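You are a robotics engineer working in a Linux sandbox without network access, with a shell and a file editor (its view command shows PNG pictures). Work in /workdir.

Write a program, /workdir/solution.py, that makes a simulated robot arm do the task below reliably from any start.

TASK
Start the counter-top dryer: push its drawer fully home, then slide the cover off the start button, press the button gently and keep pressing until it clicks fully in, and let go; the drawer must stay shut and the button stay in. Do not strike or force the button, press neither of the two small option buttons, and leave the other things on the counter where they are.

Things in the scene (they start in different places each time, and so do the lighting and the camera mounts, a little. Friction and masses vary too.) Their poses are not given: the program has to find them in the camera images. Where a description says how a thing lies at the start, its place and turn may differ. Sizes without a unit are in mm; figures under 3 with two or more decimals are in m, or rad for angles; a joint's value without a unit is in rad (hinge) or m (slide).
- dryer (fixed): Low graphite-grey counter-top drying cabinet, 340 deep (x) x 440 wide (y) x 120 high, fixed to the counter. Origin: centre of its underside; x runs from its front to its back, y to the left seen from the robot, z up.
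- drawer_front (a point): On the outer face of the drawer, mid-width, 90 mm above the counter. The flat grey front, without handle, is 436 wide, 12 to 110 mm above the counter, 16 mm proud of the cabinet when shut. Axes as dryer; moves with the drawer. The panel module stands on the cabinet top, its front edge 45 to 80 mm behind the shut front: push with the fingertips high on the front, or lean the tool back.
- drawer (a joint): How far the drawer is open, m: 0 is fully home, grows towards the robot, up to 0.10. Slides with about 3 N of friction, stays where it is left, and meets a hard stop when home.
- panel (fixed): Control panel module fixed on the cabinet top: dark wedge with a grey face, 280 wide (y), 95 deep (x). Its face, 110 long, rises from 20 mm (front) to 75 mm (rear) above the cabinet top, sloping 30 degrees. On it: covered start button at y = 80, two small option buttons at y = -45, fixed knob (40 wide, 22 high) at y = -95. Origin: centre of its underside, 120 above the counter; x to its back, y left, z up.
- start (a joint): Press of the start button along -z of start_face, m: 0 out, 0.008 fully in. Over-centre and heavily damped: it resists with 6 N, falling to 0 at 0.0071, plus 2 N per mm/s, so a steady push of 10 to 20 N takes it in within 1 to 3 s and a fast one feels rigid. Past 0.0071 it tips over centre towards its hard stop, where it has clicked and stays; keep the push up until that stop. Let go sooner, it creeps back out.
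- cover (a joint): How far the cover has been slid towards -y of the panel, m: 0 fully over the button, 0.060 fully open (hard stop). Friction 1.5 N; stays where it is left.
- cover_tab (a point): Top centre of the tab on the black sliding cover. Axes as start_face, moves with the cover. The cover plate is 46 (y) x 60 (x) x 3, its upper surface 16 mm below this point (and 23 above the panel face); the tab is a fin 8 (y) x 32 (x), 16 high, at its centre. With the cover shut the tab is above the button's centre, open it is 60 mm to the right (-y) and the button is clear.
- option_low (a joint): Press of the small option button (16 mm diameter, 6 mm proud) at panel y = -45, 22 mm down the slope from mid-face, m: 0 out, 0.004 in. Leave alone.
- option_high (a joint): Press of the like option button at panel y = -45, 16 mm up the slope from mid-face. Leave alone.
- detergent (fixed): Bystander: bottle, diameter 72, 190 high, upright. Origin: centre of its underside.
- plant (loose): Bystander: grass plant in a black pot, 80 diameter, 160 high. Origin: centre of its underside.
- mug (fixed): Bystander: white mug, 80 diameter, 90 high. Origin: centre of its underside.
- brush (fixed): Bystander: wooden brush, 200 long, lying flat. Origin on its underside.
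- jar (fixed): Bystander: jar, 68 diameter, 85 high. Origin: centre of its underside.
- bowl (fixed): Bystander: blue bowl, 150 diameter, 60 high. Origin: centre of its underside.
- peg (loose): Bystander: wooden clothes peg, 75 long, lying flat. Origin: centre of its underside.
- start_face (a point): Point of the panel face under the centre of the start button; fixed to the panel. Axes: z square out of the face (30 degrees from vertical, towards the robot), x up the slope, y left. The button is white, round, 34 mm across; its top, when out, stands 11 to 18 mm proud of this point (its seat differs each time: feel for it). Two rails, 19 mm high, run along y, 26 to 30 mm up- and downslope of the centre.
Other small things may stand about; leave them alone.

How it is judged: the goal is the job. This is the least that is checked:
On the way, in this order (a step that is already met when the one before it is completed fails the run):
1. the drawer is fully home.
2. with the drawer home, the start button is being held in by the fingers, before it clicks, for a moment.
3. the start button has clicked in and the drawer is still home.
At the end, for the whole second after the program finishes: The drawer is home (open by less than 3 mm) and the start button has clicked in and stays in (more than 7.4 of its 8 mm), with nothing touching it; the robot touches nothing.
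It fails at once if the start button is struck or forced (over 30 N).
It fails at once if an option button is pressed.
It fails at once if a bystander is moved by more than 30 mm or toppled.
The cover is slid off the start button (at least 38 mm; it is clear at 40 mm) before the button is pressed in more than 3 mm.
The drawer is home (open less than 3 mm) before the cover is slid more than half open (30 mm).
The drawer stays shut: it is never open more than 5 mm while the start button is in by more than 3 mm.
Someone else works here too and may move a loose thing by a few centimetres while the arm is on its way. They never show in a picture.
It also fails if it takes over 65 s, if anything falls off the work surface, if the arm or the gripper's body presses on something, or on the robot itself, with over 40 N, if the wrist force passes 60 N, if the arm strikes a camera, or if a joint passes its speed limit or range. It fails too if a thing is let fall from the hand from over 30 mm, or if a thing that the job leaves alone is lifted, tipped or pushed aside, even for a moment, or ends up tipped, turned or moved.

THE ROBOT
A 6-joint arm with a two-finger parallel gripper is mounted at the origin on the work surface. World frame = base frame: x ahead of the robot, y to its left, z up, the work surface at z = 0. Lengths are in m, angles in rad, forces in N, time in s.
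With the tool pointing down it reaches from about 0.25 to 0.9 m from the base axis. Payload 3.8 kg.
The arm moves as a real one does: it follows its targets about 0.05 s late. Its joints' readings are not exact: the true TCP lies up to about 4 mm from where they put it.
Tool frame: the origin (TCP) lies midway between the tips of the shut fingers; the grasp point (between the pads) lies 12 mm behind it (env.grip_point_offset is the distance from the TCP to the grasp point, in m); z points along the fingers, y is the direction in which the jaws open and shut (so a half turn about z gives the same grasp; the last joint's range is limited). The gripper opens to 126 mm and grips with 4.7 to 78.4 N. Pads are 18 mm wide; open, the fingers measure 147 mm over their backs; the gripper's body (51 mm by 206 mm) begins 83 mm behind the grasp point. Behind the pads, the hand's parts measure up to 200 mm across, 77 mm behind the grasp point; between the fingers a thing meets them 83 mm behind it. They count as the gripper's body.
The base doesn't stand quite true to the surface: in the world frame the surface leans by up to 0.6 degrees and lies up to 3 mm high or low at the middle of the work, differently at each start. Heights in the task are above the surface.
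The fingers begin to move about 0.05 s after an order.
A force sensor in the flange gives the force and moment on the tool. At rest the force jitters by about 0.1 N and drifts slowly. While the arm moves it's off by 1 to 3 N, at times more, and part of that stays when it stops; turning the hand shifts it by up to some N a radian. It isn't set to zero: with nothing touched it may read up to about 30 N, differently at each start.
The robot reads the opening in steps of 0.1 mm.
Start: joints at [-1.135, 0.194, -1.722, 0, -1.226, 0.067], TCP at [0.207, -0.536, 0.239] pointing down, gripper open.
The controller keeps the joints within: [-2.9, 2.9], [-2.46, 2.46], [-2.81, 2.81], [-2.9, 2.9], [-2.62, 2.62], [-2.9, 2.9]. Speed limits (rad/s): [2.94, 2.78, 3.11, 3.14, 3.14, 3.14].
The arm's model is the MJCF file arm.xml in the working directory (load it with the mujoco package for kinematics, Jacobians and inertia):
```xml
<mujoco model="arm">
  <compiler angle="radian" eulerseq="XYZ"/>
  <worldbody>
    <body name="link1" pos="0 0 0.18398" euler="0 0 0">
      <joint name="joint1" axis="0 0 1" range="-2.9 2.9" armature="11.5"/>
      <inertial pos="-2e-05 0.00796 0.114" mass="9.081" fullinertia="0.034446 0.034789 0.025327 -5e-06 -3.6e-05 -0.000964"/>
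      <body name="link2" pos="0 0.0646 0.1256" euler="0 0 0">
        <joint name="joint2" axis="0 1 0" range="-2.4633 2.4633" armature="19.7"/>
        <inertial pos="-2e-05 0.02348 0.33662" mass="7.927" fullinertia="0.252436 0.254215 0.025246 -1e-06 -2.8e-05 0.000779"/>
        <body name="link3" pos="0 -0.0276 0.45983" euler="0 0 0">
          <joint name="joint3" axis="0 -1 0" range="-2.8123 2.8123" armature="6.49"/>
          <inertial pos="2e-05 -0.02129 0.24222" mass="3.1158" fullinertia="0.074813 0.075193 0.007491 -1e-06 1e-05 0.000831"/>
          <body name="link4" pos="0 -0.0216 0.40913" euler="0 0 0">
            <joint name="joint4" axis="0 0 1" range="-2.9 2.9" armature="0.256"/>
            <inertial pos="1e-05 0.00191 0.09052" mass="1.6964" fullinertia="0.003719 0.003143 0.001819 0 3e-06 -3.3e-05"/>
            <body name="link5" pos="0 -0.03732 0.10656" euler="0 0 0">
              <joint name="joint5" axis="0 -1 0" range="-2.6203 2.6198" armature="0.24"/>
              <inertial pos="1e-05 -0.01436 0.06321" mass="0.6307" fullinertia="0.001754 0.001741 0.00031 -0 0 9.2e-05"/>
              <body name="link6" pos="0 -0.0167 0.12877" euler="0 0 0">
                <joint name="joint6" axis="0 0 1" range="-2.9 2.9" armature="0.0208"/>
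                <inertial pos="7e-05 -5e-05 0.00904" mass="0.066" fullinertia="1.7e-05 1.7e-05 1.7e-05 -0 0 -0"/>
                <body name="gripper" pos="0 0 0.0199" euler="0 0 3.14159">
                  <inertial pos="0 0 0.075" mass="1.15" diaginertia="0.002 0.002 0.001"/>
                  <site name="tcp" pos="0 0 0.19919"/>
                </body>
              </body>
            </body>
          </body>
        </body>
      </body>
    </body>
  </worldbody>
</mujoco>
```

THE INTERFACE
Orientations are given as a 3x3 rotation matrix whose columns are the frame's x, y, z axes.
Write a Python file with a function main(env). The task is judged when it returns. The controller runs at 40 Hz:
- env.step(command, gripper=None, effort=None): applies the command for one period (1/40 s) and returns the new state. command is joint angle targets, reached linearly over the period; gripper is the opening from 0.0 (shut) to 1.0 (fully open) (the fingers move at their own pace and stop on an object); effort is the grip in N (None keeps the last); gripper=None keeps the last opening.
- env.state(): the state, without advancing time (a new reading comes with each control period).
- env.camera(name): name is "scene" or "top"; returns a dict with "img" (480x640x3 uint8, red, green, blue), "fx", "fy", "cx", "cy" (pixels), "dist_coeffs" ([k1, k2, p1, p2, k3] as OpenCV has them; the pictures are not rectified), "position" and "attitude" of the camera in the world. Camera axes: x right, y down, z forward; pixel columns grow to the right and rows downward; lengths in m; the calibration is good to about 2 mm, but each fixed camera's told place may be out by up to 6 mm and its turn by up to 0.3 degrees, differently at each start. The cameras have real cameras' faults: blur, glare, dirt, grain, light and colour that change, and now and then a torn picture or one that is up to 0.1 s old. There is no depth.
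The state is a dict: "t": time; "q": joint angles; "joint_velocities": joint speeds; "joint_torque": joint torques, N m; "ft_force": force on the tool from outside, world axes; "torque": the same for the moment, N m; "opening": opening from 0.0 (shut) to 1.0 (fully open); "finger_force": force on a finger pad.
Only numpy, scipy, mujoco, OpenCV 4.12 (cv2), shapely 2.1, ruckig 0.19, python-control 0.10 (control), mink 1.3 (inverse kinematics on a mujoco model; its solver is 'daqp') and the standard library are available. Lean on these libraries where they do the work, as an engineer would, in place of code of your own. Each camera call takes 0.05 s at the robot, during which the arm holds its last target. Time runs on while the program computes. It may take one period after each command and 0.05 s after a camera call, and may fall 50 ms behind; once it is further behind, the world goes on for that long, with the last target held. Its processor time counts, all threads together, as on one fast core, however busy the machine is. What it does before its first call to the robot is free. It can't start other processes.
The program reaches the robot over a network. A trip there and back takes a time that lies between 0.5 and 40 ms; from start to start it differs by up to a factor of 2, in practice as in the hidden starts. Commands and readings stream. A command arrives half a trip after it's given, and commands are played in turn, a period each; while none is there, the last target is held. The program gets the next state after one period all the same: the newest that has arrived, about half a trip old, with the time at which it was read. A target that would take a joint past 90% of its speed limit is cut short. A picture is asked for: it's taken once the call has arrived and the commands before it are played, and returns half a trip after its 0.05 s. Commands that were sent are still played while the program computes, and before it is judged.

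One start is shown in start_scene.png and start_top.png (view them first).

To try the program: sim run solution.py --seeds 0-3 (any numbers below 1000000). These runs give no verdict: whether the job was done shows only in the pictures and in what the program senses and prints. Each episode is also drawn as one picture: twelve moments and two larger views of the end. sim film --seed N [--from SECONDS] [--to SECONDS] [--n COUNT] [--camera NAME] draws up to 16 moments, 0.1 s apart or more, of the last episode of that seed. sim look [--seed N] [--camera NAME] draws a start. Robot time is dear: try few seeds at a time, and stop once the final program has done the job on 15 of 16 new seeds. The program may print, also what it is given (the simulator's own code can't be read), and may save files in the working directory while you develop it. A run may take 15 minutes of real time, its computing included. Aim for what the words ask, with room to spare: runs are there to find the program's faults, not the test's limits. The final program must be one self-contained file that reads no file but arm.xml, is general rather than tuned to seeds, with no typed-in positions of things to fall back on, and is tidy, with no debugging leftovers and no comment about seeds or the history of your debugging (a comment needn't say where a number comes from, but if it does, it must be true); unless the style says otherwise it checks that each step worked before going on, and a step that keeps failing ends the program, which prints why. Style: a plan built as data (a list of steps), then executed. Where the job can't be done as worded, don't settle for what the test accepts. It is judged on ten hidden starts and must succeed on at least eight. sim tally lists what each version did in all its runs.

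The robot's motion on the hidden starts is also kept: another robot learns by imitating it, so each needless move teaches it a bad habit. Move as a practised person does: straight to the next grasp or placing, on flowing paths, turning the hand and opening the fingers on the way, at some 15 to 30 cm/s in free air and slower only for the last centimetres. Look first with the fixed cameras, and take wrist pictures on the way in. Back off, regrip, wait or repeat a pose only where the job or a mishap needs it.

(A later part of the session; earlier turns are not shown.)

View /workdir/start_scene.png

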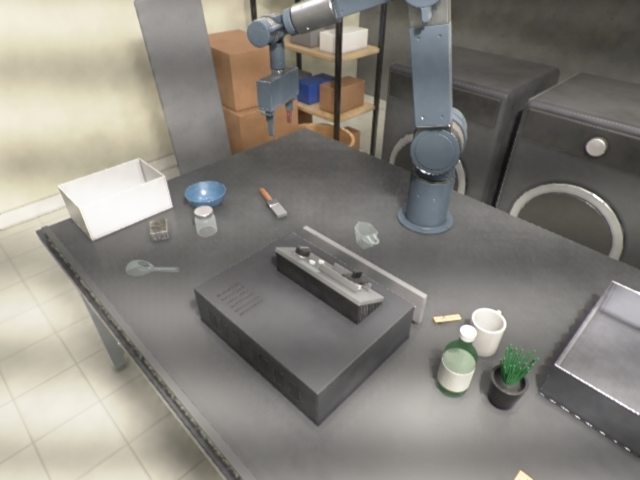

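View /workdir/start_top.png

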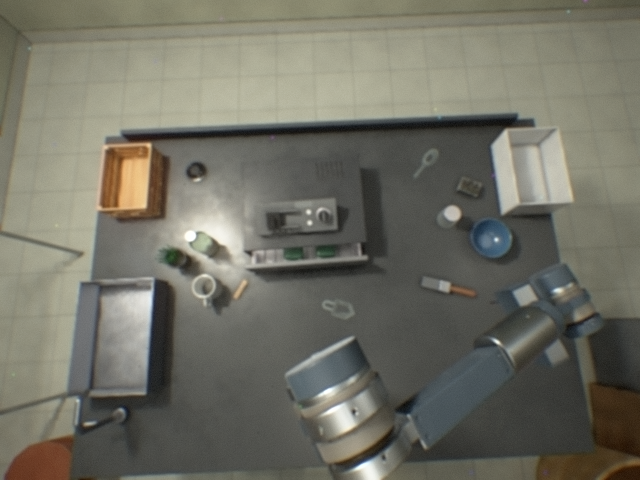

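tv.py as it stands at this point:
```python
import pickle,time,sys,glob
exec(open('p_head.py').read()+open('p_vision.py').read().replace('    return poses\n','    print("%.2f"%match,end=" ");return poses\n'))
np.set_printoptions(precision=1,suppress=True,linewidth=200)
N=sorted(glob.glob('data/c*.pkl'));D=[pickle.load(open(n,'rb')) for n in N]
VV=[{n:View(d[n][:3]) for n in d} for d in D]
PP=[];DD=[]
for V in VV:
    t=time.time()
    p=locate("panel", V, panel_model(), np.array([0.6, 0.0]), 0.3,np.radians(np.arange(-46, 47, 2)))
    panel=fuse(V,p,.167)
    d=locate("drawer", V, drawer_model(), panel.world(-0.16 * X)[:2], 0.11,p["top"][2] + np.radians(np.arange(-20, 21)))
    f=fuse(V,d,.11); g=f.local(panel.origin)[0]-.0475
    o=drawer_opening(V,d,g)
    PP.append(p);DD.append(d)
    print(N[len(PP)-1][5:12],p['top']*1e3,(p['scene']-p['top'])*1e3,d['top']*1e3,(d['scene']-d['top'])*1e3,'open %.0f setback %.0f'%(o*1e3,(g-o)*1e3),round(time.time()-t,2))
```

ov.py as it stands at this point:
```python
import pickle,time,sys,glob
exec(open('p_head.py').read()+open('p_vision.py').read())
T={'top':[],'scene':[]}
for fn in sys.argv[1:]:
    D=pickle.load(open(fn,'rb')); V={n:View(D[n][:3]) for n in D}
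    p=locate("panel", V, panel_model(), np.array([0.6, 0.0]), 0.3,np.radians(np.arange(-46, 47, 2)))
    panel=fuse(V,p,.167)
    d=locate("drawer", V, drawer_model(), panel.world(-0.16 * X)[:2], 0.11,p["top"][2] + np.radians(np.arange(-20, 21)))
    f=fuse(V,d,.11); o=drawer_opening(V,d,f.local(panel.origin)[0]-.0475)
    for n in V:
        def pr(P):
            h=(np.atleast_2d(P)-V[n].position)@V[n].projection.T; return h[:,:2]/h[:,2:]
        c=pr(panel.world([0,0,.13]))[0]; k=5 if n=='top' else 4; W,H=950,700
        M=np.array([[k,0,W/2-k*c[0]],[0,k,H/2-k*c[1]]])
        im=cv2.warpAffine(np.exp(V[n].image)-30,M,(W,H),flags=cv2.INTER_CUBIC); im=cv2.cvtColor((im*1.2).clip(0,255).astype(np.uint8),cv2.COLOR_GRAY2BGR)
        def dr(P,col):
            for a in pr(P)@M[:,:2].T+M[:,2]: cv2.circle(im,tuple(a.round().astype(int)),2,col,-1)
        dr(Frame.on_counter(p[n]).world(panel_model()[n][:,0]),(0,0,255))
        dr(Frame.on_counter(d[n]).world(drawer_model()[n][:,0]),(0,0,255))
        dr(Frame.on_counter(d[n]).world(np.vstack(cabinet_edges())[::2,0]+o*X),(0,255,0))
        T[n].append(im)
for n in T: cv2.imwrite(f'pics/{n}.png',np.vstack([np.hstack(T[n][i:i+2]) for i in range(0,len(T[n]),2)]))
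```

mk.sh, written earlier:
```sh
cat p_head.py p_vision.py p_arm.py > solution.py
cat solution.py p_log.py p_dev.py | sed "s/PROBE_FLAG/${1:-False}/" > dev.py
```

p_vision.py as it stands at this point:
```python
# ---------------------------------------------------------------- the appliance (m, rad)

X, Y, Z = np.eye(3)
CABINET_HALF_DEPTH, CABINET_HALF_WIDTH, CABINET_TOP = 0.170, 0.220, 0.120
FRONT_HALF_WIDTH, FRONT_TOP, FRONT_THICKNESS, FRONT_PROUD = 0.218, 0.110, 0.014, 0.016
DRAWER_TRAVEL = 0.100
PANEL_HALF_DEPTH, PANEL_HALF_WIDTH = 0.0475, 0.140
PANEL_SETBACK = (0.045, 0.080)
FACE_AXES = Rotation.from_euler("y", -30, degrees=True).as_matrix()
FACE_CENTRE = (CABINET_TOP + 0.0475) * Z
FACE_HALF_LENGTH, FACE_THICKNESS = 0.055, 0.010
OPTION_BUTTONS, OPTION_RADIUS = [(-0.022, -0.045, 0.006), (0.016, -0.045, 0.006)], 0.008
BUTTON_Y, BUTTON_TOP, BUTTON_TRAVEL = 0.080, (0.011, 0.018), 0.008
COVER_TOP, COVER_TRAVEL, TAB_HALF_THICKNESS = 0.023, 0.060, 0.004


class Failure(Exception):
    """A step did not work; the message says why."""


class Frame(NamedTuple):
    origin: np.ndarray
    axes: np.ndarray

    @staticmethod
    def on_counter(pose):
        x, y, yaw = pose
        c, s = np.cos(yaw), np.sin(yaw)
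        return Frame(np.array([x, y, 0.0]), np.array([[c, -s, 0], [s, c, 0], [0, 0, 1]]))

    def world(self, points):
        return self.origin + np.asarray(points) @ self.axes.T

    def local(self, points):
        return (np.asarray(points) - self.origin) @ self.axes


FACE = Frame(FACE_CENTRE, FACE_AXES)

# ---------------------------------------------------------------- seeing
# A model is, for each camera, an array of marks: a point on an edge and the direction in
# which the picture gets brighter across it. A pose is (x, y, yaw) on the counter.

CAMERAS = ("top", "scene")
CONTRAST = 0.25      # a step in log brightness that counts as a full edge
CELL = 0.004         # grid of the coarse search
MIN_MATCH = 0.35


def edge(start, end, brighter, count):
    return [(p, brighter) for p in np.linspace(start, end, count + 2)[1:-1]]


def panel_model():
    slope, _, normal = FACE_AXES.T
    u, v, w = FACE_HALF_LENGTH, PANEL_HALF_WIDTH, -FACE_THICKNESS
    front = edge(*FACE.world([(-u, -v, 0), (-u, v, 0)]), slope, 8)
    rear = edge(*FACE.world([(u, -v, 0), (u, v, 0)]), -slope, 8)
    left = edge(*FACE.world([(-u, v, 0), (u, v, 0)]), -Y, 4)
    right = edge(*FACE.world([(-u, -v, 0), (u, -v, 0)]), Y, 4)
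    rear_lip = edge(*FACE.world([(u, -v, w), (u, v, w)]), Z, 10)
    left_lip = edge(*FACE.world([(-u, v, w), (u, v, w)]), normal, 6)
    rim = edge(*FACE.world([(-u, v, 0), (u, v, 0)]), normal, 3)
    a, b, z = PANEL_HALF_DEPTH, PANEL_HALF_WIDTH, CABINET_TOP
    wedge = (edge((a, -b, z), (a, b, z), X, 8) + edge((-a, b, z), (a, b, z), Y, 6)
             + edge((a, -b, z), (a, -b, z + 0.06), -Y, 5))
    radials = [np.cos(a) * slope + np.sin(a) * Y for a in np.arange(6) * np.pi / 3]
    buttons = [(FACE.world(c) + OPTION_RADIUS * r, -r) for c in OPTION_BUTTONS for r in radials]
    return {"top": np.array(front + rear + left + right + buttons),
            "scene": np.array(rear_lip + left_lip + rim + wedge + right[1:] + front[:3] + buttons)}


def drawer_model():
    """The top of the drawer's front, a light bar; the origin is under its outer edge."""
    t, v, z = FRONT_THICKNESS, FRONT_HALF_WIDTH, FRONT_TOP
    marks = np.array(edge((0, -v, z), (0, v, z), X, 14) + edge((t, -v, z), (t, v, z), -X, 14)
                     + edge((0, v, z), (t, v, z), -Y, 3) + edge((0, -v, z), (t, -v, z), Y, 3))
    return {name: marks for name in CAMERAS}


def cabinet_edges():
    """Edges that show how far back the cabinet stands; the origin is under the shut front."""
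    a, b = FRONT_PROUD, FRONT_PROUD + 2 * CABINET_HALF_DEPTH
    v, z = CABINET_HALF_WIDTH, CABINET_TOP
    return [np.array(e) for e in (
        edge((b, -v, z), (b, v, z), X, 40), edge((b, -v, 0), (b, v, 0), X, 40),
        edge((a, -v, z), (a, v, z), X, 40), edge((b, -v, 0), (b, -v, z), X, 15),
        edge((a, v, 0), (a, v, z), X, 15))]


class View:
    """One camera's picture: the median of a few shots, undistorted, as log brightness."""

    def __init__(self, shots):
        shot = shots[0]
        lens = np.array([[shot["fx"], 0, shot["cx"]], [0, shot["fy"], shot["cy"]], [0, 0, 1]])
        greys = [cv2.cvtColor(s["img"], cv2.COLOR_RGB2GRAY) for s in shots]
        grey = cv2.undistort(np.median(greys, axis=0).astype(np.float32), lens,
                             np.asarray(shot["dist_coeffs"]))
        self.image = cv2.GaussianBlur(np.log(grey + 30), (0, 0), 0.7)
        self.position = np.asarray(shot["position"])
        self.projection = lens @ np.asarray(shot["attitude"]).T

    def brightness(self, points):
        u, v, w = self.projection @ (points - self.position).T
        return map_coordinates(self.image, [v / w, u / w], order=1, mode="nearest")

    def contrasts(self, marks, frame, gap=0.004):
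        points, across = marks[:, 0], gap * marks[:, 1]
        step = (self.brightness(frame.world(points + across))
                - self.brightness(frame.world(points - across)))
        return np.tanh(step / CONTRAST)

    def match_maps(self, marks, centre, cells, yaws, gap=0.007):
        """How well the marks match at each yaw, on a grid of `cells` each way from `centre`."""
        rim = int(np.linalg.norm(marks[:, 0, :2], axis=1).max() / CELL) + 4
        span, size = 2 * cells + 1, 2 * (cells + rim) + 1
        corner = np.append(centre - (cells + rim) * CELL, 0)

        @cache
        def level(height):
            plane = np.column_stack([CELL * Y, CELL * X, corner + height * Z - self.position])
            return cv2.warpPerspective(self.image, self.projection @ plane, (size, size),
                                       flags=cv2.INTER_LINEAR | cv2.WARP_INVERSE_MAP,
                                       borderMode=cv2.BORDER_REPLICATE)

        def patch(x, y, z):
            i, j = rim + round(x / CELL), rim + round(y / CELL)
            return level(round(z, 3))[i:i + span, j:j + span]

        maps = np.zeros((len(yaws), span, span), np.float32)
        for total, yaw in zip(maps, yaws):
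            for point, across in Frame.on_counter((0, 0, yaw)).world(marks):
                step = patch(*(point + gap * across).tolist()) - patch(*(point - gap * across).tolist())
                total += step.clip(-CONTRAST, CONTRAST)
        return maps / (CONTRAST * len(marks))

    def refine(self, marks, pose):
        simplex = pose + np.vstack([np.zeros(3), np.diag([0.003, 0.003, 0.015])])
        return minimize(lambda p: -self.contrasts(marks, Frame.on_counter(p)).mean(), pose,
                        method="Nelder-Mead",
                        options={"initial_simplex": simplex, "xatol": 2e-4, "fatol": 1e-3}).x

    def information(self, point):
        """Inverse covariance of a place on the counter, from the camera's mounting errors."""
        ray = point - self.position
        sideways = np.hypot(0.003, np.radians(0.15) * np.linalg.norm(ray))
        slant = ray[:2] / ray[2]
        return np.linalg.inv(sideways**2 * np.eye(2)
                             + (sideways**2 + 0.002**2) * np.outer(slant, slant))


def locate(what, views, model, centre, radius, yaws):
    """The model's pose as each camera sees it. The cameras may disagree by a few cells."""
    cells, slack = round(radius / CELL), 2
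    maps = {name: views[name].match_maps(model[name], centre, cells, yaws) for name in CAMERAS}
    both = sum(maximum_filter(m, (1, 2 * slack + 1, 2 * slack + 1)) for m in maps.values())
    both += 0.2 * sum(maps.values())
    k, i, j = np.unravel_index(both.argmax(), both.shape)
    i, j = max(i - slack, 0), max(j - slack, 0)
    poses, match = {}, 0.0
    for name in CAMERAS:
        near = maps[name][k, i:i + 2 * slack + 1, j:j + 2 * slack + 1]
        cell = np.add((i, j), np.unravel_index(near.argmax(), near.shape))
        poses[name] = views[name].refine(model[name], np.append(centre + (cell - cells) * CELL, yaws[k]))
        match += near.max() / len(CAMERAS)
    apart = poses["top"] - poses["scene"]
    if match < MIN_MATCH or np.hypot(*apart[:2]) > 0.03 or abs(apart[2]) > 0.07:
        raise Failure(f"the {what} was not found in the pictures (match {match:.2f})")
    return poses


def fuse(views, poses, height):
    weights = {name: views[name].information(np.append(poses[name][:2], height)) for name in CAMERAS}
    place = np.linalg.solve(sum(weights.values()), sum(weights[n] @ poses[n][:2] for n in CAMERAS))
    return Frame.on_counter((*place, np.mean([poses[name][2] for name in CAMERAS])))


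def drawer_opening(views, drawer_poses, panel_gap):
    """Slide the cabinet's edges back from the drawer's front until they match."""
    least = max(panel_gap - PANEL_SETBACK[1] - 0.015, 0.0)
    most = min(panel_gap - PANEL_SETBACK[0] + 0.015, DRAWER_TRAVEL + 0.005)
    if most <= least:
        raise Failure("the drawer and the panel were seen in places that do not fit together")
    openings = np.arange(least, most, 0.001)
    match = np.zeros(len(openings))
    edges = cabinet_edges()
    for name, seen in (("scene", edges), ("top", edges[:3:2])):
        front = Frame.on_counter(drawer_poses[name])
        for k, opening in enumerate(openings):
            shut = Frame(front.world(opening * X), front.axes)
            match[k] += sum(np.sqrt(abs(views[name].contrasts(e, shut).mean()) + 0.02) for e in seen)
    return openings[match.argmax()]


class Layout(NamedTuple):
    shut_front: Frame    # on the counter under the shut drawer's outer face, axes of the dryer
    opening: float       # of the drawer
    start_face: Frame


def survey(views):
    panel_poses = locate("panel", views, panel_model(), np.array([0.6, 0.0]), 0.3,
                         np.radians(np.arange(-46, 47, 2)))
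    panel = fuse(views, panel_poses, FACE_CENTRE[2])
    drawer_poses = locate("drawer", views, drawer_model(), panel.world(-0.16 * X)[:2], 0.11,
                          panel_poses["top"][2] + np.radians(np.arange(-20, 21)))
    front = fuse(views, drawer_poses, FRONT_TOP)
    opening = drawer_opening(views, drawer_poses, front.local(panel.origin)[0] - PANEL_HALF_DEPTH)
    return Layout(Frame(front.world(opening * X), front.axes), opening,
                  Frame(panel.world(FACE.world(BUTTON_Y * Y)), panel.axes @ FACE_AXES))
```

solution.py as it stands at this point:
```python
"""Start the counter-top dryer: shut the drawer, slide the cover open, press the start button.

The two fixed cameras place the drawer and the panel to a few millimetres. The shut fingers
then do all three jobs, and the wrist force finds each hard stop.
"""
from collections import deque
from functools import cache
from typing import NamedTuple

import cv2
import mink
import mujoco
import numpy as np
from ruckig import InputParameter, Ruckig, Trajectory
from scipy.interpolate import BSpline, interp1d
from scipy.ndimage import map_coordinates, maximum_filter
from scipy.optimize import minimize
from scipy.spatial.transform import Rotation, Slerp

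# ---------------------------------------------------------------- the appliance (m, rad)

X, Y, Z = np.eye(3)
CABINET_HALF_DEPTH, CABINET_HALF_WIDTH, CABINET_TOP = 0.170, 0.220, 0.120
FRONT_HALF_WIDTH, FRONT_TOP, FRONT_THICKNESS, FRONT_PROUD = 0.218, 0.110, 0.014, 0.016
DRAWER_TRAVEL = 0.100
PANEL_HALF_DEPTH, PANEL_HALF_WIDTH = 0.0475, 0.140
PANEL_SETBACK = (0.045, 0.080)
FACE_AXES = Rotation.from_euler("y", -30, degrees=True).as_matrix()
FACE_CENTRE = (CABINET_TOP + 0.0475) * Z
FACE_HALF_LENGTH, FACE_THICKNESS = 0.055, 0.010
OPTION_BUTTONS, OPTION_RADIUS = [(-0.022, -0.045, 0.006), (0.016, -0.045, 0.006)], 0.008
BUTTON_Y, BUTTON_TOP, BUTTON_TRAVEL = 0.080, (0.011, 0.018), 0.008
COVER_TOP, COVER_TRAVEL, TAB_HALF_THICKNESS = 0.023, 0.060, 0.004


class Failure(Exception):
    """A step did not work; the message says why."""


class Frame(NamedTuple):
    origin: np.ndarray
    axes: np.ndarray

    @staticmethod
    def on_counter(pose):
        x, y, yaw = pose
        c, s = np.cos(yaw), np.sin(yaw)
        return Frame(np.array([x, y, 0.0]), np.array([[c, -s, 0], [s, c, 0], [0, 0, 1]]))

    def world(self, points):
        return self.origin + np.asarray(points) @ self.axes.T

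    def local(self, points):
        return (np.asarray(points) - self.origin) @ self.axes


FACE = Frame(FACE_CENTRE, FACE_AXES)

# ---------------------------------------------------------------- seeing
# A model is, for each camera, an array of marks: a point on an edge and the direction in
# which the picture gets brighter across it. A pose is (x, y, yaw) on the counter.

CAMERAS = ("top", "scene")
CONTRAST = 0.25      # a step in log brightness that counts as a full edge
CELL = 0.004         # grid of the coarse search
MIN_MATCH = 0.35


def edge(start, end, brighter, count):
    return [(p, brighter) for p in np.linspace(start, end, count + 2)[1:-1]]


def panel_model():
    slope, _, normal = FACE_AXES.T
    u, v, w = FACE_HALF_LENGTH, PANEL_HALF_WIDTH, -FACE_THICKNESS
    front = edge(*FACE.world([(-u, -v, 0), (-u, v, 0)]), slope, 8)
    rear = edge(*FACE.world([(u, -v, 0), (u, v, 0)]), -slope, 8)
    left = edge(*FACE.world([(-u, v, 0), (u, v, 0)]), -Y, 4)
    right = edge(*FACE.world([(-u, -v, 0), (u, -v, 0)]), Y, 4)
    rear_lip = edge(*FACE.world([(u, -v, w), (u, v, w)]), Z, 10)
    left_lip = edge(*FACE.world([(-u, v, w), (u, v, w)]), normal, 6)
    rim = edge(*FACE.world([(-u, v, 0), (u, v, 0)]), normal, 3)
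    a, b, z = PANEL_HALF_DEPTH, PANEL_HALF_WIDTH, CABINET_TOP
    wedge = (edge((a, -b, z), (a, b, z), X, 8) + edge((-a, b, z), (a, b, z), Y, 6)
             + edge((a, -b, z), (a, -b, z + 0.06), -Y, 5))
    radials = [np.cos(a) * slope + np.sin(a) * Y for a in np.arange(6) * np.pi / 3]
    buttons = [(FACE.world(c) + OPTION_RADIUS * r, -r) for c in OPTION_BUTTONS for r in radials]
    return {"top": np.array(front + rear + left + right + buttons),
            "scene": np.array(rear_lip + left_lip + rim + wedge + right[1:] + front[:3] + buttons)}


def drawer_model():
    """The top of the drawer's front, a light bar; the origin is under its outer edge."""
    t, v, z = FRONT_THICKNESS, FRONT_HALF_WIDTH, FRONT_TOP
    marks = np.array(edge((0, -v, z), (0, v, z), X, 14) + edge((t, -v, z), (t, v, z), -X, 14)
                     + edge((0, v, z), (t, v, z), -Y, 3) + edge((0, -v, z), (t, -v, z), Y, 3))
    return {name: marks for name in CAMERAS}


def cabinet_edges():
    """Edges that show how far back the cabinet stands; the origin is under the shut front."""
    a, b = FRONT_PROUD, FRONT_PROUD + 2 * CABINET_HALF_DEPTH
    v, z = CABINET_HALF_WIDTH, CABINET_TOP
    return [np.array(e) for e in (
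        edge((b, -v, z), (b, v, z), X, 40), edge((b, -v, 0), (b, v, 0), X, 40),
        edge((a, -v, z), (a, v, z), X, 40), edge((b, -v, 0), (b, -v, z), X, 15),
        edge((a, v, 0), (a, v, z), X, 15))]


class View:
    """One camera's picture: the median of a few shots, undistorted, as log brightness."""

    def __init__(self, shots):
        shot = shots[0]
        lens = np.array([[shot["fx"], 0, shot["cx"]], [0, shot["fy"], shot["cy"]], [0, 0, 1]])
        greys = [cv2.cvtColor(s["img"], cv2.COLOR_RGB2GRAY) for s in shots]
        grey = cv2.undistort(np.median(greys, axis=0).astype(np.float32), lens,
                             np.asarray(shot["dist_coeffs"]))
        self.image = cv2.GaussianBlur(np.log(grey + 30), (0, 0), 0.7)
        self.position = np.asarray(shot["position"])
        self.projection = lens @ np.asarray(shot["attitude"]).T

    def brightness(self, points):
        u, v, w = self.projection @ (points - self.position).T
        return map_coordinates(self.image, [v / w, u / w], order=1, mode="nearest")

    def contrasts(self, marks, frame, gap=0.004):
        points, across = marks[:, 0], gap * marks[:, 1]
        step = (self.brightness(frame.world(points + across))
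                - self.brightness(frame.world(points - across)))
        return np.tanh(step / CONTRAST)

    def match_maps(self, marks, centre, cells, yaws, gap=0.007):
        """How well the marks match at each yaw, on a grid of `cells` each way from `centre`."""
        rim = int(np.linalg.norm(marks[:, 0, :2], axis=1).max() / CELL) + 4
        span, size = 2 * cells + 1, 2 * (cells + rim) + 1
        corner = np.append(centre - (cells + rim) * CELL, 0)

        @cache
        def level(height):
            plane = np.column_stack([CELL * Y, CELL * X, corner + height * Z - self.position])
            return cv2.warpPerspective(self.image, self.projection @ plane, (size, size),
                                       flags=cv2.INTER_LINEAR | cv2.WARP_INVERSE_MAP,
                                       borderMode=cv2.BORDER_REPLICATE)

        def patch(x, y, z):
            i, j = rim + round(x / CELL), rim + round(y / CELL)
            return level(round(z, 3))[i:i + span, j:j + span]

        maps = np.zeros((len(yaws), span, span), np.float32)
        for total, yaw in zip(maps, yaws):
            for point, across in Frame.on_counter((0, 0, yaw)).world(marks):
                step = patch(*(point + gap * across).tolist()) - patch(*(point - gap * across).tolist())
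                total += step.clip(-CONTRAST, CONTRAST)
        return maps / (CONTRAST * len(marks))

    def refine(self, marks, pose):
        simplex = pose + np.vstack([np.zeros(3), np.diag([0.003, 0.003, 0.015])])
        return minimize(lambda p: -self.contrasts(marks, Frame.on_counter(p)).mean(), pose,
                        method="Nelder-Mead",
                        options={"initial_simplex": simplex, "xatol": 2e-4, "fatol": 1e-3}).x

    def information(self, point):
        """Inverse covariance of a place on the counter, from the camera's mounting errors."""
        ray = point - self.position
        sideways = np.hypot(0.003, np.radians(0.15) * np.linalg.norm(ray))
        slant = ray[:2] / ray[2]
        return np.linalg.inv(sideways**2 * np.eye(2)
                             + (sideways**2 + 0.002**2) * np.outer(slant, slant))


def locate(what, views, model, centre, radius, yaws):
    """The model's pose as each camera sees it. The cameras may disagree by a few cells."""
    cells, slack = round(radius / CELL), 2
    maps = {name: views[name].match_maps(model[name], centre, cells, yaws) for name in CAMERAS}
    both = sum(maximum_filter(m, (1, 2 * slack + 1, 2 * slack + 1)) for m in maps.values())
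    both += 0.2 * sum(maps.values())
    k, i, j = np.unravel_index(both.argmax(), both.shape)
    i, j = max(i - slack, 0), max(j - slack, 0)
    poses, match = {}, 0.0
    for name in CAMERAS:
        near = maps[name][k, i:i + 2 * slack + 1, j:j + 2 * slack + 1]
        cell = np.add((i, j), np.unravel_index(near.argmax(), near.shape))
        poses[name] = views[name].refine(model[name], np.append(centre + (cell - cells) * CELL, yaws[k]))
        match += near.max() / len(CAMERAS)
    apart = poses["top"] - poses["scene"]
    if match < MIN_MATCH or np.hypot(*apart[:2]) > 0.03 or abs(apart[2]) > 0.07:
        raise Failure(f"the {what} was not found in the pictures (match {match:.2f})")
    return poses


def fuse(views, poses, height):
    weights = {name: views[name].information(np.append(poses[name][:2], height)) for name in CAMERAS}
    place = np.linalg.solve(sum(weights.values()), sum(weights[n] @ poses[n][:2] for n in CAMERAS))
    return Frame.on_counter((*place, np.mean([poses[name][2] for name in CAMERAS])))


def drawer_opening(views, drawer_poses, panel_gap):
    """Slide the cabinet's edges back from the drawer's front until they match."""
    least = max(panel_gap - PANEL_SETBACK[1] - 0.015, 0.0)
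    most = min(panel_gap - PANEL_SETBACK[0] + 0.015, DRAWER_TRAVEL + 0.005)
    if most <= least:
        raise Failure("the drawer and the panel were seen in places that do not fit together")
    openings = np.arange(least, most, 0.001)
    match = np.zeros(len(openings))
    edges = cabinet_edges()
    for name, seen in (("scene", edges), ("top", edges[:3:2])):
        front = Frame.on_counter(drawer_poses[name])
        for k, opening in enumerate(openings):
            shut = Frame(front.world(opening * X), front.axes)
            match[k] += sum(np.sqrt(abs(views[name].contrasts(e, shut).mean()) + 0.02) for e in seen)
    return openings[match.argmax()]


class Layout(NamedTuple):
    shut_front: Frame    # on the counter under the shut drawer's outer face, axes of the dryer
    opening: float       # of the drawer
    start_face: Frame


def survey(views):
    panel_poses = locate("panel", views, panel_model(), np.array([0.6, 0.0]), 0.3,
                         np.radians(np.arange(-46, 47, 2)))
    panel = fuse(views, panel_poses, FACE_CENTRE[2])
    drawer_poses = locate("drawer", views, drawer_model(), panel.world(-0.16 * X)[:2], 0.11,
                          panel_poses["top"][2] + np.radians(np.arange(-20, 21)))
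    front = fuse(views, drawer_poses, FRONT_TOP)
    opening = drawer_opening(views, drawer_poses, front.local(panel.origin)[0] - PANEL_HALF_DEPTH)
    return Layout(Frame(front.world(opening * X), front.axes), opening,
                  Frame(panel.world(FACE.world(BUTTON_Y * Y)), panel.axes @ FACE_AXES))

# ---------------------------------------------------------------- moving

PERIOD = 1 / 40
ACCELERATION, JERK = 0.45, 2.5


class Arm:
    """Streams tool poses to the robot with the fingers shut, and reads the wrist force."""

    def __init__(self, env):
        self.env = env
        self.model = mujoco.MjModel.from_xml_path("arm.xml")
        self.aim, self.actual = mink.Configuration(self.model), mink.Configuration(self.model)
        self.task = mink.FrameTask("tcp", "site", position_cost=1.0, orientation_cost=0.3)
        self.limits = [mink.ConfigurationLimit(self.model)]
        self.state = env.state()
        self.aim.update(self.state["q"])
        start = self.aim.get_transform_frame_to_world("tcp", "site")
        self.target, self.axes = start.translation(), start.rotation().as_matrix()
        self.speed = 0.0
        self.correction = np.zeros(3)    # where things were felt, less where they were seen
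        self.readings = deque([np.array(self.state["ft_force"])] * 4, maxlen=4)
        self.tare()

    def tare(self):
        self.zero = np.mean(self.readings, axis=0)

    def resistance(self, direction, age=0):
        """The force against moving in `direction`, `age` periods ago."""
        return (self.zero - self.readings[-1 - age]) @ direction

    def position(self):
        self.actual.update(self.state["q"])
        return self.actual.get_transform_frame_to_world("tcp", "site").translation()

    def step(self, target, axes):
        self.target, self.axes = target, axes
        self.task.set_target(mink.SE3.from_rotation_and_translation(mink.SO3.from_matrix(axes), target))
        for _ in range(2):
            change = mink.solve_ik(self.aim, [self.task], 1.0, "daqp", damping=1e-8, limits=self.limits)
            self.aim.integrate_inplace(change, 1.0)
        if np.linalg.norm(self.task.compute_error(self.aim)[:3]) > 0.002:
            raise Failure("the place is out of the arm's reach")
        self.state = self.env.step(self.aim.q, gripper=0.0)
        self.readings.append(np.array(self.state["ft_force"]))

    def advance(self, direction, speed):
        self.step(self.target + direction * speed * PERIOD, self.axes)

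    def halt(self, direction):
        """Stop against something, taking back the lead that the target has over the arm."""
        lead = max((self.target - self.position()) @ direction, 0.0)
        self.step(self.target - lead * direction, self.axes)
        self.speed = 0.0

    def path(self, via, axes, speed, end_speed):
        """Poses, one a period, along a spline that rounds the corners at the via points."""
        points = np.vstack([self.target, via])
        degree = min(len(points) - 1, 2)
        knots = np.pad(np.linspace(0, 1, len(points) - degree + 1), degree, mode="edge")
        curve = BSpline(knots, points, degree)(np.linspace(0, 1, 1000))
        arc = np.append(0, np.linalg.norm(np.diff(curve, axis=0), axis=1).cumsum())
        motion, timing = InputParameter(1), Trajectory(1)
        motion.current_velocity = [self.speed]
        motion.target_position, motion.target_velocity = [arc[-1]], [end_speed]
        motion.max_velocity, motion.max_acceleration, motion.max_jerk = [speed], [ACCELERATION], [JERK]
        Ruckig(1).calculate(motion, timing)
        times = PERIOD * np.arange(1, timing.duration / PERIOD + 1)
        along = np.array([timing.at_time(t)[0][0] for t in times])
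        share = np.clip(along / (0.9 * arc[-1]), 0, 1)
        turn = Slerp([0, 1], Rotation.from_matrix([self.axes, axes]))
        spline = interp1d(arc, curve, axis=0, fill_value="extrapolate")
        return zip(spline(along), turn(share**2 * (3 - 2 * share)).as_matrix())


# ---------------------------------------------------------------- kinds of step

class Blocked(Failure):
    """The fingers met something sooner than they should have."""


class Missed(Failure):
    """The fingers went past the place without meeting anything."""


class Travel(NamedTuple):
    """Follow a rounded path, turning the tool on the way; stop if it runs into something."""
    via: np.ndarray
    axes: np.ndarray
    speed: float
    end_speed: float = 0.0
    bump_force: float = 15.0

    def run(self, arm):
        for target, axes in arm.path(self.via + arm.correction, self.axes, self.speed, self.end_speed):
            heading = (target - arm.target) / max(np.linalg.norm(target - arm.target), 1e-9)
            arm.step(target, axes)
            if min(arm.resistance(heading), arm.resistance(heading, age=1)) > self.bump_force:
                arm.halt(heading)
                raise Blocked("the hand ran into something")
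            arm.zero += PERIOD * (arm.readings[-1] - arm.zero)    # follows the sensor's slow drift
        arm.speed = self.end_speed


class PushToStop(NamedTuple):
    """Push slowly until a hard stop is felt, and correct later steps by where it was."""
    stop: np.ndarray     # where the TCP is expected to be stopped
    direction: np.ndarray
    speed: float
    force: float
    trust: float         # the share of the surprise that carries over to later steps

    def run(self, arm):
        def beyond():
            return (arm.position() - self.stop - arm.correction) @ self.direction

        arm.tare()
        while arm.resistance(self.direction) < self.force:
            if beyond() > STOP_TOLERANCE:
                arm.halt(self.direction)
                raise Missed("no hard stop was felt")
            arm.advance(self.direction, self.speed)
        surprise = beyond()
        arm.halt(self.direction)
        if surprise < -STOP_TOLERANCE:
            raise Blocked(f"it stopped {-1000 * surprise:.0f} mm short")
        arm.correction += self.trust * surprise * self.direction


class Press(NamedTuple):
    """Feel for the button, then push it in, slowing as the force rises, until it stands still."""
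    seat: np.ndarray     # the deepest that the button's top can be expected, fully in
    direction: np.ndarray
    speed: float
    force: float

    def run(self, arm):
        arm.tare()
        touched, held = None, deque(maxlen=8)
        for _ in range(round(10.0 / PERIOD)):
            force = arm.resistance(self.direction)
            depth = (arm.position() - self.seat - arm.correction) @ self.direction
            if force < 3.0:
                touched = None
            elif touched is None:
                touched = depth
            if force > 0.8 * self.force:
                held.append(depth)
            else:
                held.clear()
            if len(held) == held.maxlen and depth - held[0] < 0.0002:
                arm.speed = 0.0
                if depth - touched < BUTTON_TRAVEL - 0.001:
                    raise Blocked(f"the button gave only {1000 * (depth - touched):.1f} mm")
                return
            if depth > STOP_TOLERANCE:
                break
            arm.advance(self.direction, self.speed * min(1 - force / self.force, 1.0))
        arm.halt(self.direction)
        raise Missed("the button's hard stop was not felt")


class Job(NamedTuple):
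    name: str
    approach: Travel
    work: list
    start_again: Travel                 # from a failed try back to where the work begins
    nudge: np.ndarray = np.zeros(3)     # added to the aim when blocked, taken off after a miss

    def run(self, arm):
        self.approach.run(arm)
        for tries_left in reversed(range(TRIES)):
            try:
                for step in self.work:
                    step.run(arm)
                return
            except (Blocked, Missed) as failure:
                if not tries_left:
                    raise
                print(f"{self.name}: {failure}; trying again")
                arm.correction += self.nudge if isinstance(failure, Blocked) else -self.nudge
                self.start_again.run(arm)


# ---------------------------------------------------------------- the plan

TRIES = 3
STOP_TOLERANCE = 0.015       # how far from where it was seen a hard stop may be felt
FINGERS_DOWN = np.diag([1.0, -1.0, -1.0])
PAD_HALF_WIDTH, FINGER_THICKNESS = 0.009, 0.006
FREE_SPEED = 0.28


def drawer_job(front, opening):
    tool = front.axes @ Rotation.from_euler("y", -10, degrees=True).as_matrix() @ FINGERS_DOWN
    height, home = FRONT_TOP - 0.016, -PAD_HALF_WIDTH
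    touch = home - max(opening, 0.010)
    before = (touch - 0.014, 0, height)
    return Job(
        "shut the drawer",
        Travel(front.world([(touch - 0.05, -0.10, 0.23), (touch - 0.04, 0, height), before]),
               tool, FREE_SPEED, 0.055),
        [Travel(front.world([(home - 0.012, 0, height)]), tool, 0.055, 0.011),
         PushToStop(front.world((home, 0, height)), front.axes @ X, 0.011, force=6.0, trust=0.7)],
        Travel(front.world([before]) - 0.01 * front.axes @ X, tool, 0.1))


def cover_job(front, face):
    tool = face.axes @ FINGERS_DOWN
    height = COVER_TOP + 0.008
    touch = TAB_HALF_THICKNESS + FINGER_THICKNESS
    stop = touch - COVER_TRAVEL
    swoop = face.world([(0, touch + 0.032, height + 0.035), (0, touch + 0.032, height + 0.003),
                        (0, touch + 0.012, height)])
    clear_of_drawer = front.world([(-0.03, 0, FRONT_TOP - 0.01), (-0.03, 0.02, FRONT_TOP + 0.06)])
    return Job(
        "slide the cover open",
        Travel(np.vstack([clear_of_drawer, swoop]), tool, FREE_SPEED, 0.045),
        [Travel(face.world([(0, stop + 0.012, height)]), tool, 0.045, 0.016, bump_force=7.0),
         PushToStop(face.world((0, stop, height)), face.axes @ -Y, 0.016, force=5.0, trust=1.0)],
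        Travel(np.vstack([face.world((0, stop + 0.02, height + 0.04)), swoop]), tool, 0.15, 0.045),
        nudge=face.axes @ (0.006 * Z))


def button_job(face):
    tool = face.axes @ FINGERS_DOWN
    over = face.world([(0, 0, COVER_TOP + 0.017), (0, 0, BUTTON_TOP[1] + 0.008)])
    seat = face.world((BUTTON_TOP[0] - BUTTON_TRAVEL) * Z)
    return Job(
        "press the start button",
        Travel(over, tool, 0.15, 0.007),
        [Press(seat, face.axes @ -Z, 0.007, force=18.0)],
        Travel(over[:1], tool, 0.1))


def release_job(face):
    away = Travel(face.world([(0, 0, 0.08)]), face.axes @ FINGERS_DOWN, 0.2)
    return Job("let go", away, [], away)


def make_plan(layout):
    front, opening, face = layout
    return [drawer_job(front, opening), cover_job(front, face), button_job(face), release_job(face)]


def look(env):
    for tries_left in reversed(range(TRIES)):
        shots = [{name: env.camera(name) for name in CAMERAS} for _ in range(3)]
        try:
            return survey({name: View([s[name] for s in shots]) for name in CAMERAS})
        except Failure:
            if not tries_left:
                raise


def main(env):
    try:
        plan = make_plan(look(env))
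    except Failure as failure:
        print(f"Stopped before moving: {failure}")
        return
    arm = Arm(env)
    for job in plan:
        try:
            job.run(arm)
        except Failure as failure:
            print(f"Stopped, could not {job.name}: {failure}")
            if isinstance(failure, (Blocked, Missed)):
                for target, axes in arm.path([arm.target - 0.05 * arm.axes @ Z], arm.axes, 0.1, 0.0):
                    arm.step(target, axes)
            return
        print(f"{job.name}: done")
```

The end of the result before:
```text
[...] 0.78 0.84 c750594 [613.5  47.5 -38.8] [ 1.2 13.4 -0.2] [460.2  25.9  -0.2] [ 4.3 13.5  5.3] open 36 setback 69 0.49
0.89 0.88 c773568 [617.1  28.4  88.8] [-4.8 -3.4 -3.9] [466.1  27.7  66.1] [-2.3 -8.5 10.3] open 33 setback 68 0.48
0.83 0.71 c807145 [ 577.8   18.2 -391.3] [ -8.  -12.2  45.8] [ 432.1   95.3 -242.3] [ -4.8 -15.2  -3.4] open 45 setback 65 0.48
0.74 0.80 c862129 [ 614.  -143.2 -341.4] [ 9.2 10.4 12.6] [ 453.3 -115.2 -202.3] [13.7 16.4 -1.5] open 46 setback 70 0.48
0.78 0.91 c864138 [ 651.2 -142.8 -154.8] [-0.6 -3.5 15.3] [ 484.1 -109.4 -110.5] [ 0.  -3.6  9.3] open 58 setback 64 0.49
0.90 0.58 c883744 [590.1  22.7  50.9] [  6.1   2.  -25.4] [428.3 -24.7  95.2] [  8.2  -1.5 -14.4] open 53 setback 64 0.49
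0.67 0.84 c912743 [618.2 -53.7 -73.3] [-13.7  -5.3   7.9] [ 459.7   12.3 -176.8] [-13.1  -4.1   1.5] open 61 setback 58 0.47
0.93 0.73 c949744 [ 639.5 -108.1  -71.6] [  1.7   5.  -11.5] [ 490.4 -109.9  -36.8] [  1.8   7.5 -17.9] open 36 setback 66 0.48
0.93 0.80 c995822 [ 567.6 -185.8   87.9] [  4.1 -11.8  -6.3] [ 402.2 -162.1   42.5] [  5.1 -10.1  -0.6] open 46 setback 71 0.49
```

```bash
cd /workdir; sed -i 's/round(radius \/ CELL), 2/round(radius \/ CELL), 3/; s/np.hypot(\*apart\[:2\]) > 0.03 or abs(apart\[2\]) > 0.07/np.hypot(*apart[:2]) > 0.04 or abs(apart[2]) > 0.1/' p_vision.py; python tv.py | cut -c1-150; python ov.py data/c{396344,386027,807145,272987}.pkl
```

View /workdir/pics/scene.png

```text
0.93 0.90 c068160 [607.  -12.1 305.3] [  8.9   7.9 -12. ] [449.8  -3.  157. ] [ 8.1  6.6 -7.6] open 40 setback 67 0.39
0.91 0.84 c110256 [ 630.7   34.5 -187.6] [ 8.5 -1.7  3.3] [ 464.3   42.7 -160.1] [ 8.  -3.2 -0.9] open 54 setback 65 0.41
0.91 0.53 c272987 [590.6  77.6 123.6] [  0.8  11.9 -13.3] [417.1  83.5 119.1] [  3.3  12.5 -19.4] open 57 setback 67 0.4
0.89 0.71 c280232 [579.5 112.4 306.2] [ -0.1  -3.8 -14.7] [432.9  58.3 300.1] [ 1.2 -2.2  2.8] open 42 setback 66 0.4
0.60 0.78 c362529 [647.2  41.9 -38.6] [-8.5 -6.8 -5.8] [484.4  16.9  21.2] [-9.2 -7.8  6.9] open 56 setback 59 0.39
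0.85 0.72 c386027 [599.5  66.2 116.6] [ 12.    5.7 -13.6] [446.8  25.3  60.1] [17.3 10.1 -4.3] open 41 setback 66 0.4
0.69 0.88 c396344 [ 623.6  -12.  -188.8] [-15.6 -18.4   9.9] [ 470.2   42.4 -191.6] [-17.8 -19.   11.6] open 52 setback 61 0.4
0.87 0.63 c445411 [592.7 -57.2 349.8] [ -2.2   6.1 -13.4] [434.6 -58.8 201.1] [-0.7  5.  11.1] open 37 setback 70 0.41
0.72 0.85 c480143 [ 608.9   93.2 -241.9] [ 3.  -9.3 -8.3] [ 450.6  121.3 -169.3] [ 5.9 -7.  -0.5] open 55 setback 58 0.4
0.89 0.82 c500602 [ 647.9 -114.5  -78. ] [ 0.5 -1.6  1.6] [493.8 -88.3  12.7] [ 0.7  2.5 14.1] open 34 setback 72 0.4
0.92 0.72 c510126 [611.7  52.1  28. ] [-10.5  -3.3  -5.6] [445.7  -9.4 126.6] [-9.4 -4.4  7.5] open 59 setback 65 0.4
0.87 0.89 c544904 [ 616.5 -114.9 -155.9] [ 3.3 10.3 -8.4] [ 451.3 -101.2 -158.6] [ 4.3 16.7 -0.1] open 53 setback 66 0.4
0.71 0.82 c640776 [615.2   4.6 241. ] [ 6.1 -8.8 -7.6] [465.1  -7.6 282.4] [  6.8  -6.1 -14.1] open 38 setback 63 0.41
0.80 0.73 c734744 [571.9 154.4 163. ] [ 1.2 -2.1  4.6] [421.9 184.9  43.8] [ 3.7  0.9 -0.6] open 30 setback 70 0.4
0.90 0.91 c750063 [574.8 129.1 148.4] [  0.3   8.1 -18.9] [413.1 117.9  27.7] [ -1.7   4.3 -10.2] open 48 setback 67 0.4
0.78 0.84 c750594 [613.5  47.5 -38.8] [ 1.2 13.4 -0.2] [460.2  25.9  -0.2] [ 4.3 13.5  5.3] open 36 setback 69 0.4
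0.89 0.88 c773568 [617.1  28.4  88.8] [-4.8 -3.4 -3.9] [465.4  34.7  69.1] [ -1.6 -15.5   7.3] open 34 setback 67 0.4
0.83 0.71 c807145 [ 577.8   18.2 -391.3] [ -8.  -12.2  45.8] [ 432.1   95.3 -242.3] [ -4.8 -15.2  -3.4] open 45 setback 65 0.41
0.74 0.80 c862129 [ 614.  -143.2 -341.4] [ 9.2 10.4 12.6] [ 453.3 -115.2 -202.3] [13.7 16.4 -1.5] open 46 setback 70 0.4
0.78 0.91 c864138 [ 651.2 -142.8 -154.8] [-0.6 -3.5 15.3] [ 484.1 -109.4 -110.5] [ 0.  -3.6  9.3] open 58 setback 64 0.4
0.90 0.58 c883744 [590.1  22.7  50.9] [  6.1   2.  -25.4] [428.3 -24.7  95.2] [  8.2  -1.5 -14.4] open 53 setback 64 0.41
0.67 0.84 c912743 [618.2 -53.7 -73.3] [-13.7  -5.3   7.9] [ 459.7   12.3 -176.8] [-13.1  -4.1   1.5] open 61 setback 58 0.29
0.93 0.73 c949744 [ 639.5 -108.1  -71.6] [  1.7   5.  -11.5] [ 490.4 -109.9  -36.8] [  1.8   7.5 -17.9] open 36 setback 66 0.28
0.93 0.80 c995822 [ 567.6 -185.8   87.9] [  4.1 -11.8  -6.3] [ 402.2 -162.1   42.5] [  5.1 -10.1  -0.5] open 46 setback 71 0.32
```

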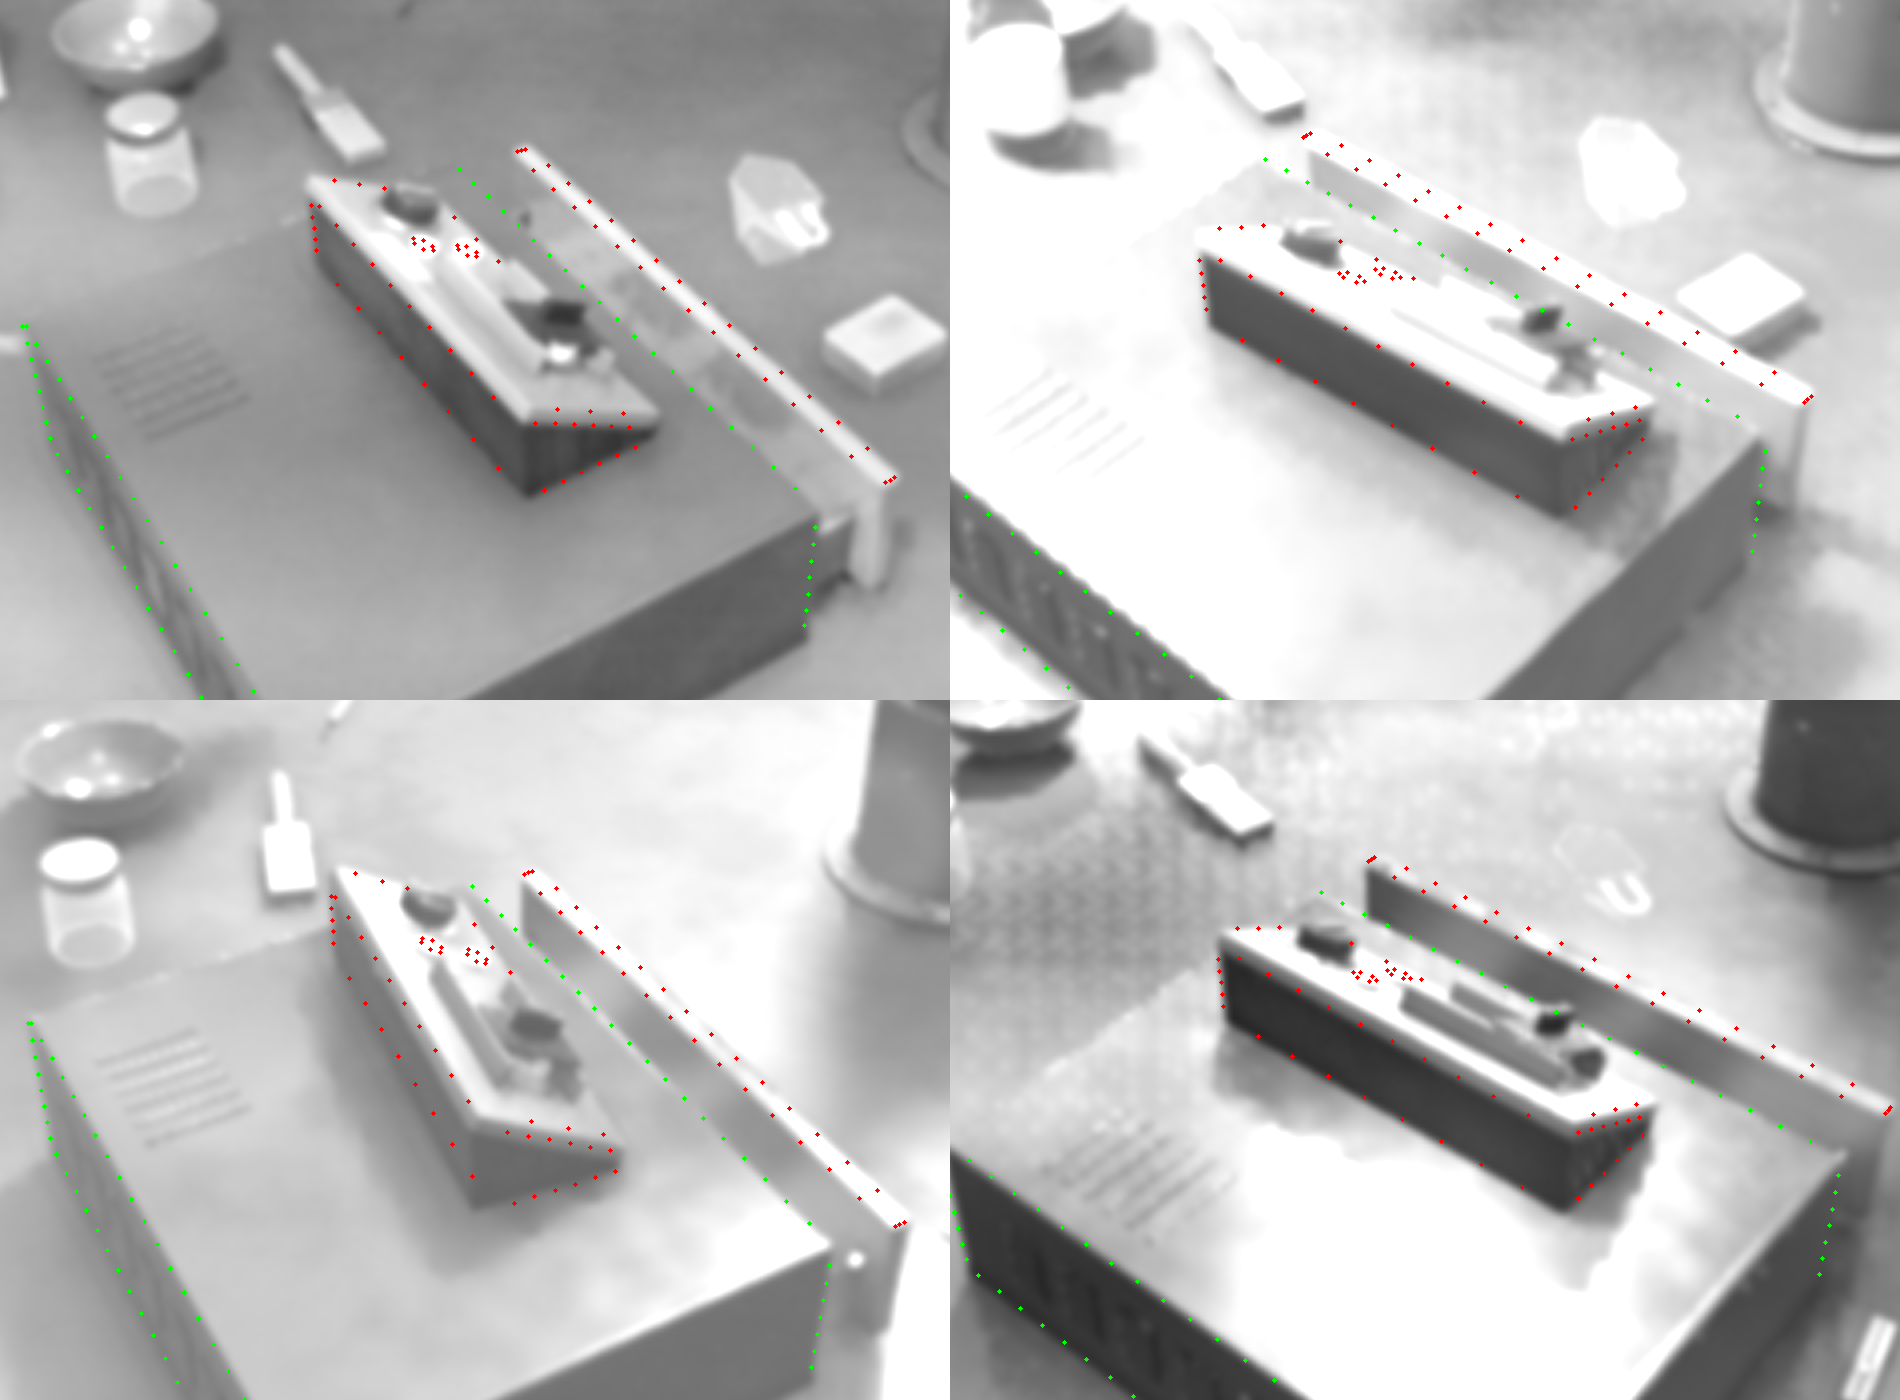

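```bash
cd /workdir; sh mk.sh True; for s in 103 105 110 119; do sim run dev.py --seeds $s | grep -v -e done -e printed -e '1 run'; done
sh mk.sh; sed 's/height = COVER_TOP + 0.008/height = COVER_TOP + 0.020/' dev.py > fault.py; sim run fault.py --seeds 6
```

```text
seed 103: ran (19.09 s, 0.3 s of it while the program computed)
  peaks (forces smoothed over 0.04 s; joint_speed as a share of its limit): {'wrist_N': 21.5, 'joint_speed': 0.26}
    open 46 [ 0.451 -0.164  0.   ] [ 0.564 -0.11   0.167]
      surprise 0.9 t 5.2
      surprise 7.8 t 9.6
    plate raw 0.6 corrected 0.9
      press top 17.1 travel 8.16 peak 19.4 dur 2.8
    tag 995822
seed 103 drawn, picture: /workdir/pics/film_39_103.png
seed 105: ran (18.71 s, 0.24 s of it while the program computed)
  peaks (forces smoothed over 0.04 s; joint_speed as a share of its limit): {'wrist_N': 19.66, 'joint_speed': 0.27}
    open 52 [0.517 0.027 0.   ] [0.634 0.062 0.167]
      surprise -5.8 t 5.4
      surprise 3.6 t 9.5
    plate raw 4.6 corrected 2.5
      press top 19.2 travel 8.15 peak 20.4 dur 2.9
    tag 396344
seed 105 drawn, picture: /workdir/pics/film_40_105.png
seed 110: ran (20.49 s, 0.32 s of it while the program computed)
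  peaks (forces smoothed over 0.04 s; joint_speed as a share of its limit): {'wrist_N': 20.73, 'joint_speed': 0.26}
    open 41 [0.493 0.03  0.   ] [0.596 0.147 0.167]
      surprise 11.8 t 6.9
      surprise 1.0 t 10.9
    plate raw -0.7 corrected 3.4
      press top 15.7 travel 8.21 peak 20.6 dur 2.9
    tag 386027
seed 110 drawn, picture: /workdir/pics/film_41_110.png
seed 119: ran (20.79 s, 0.12 s of it while the program computed)
  peaks (forces smoothed over 0.04 s; joint_speed as a share of its limit): {'wrist_N': 20.01, 'joint_speed': 0.32}
    open 45 [0.476 0.079 0.   ] [0.605 0.089 0.167]
      surprise 2.3 t 6.1
      surprise 1.9 t 10.1
    plate raw -1.8 corrected -1.0
      press top 12.5 travel 8.18 peak 20.7 dur 2.9
    tag 807145
seed 119 drawn, picture: /workdir/pics/film_42_119.png
seed 6: ran (20.49 s, 0.12 s of it while the program computed)
  peaks (forces smoothed over 0.04 s; joint_speed as a share of its limit): {'wrist_N': 22.07, 'joint_speed': 0.26}
  printed:
    open 39 [ 0.503 -0.022  0.   ] [0.615 0.035 0.167]
      surprise 0.5 t 5.5
    shut the drawer: done
    slide the cover open: no hard stop was felt; trying again
      surprise -2.0 t 13.8
    slide the cover open: done
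      press top 21.4 travel 8.15 peak 20.3 dur 2.8
    press the start button: done
    let go: done
    tag 997232
seed 6 drawn, picture: /workdir/pics/film_43_6.png
1 run
```

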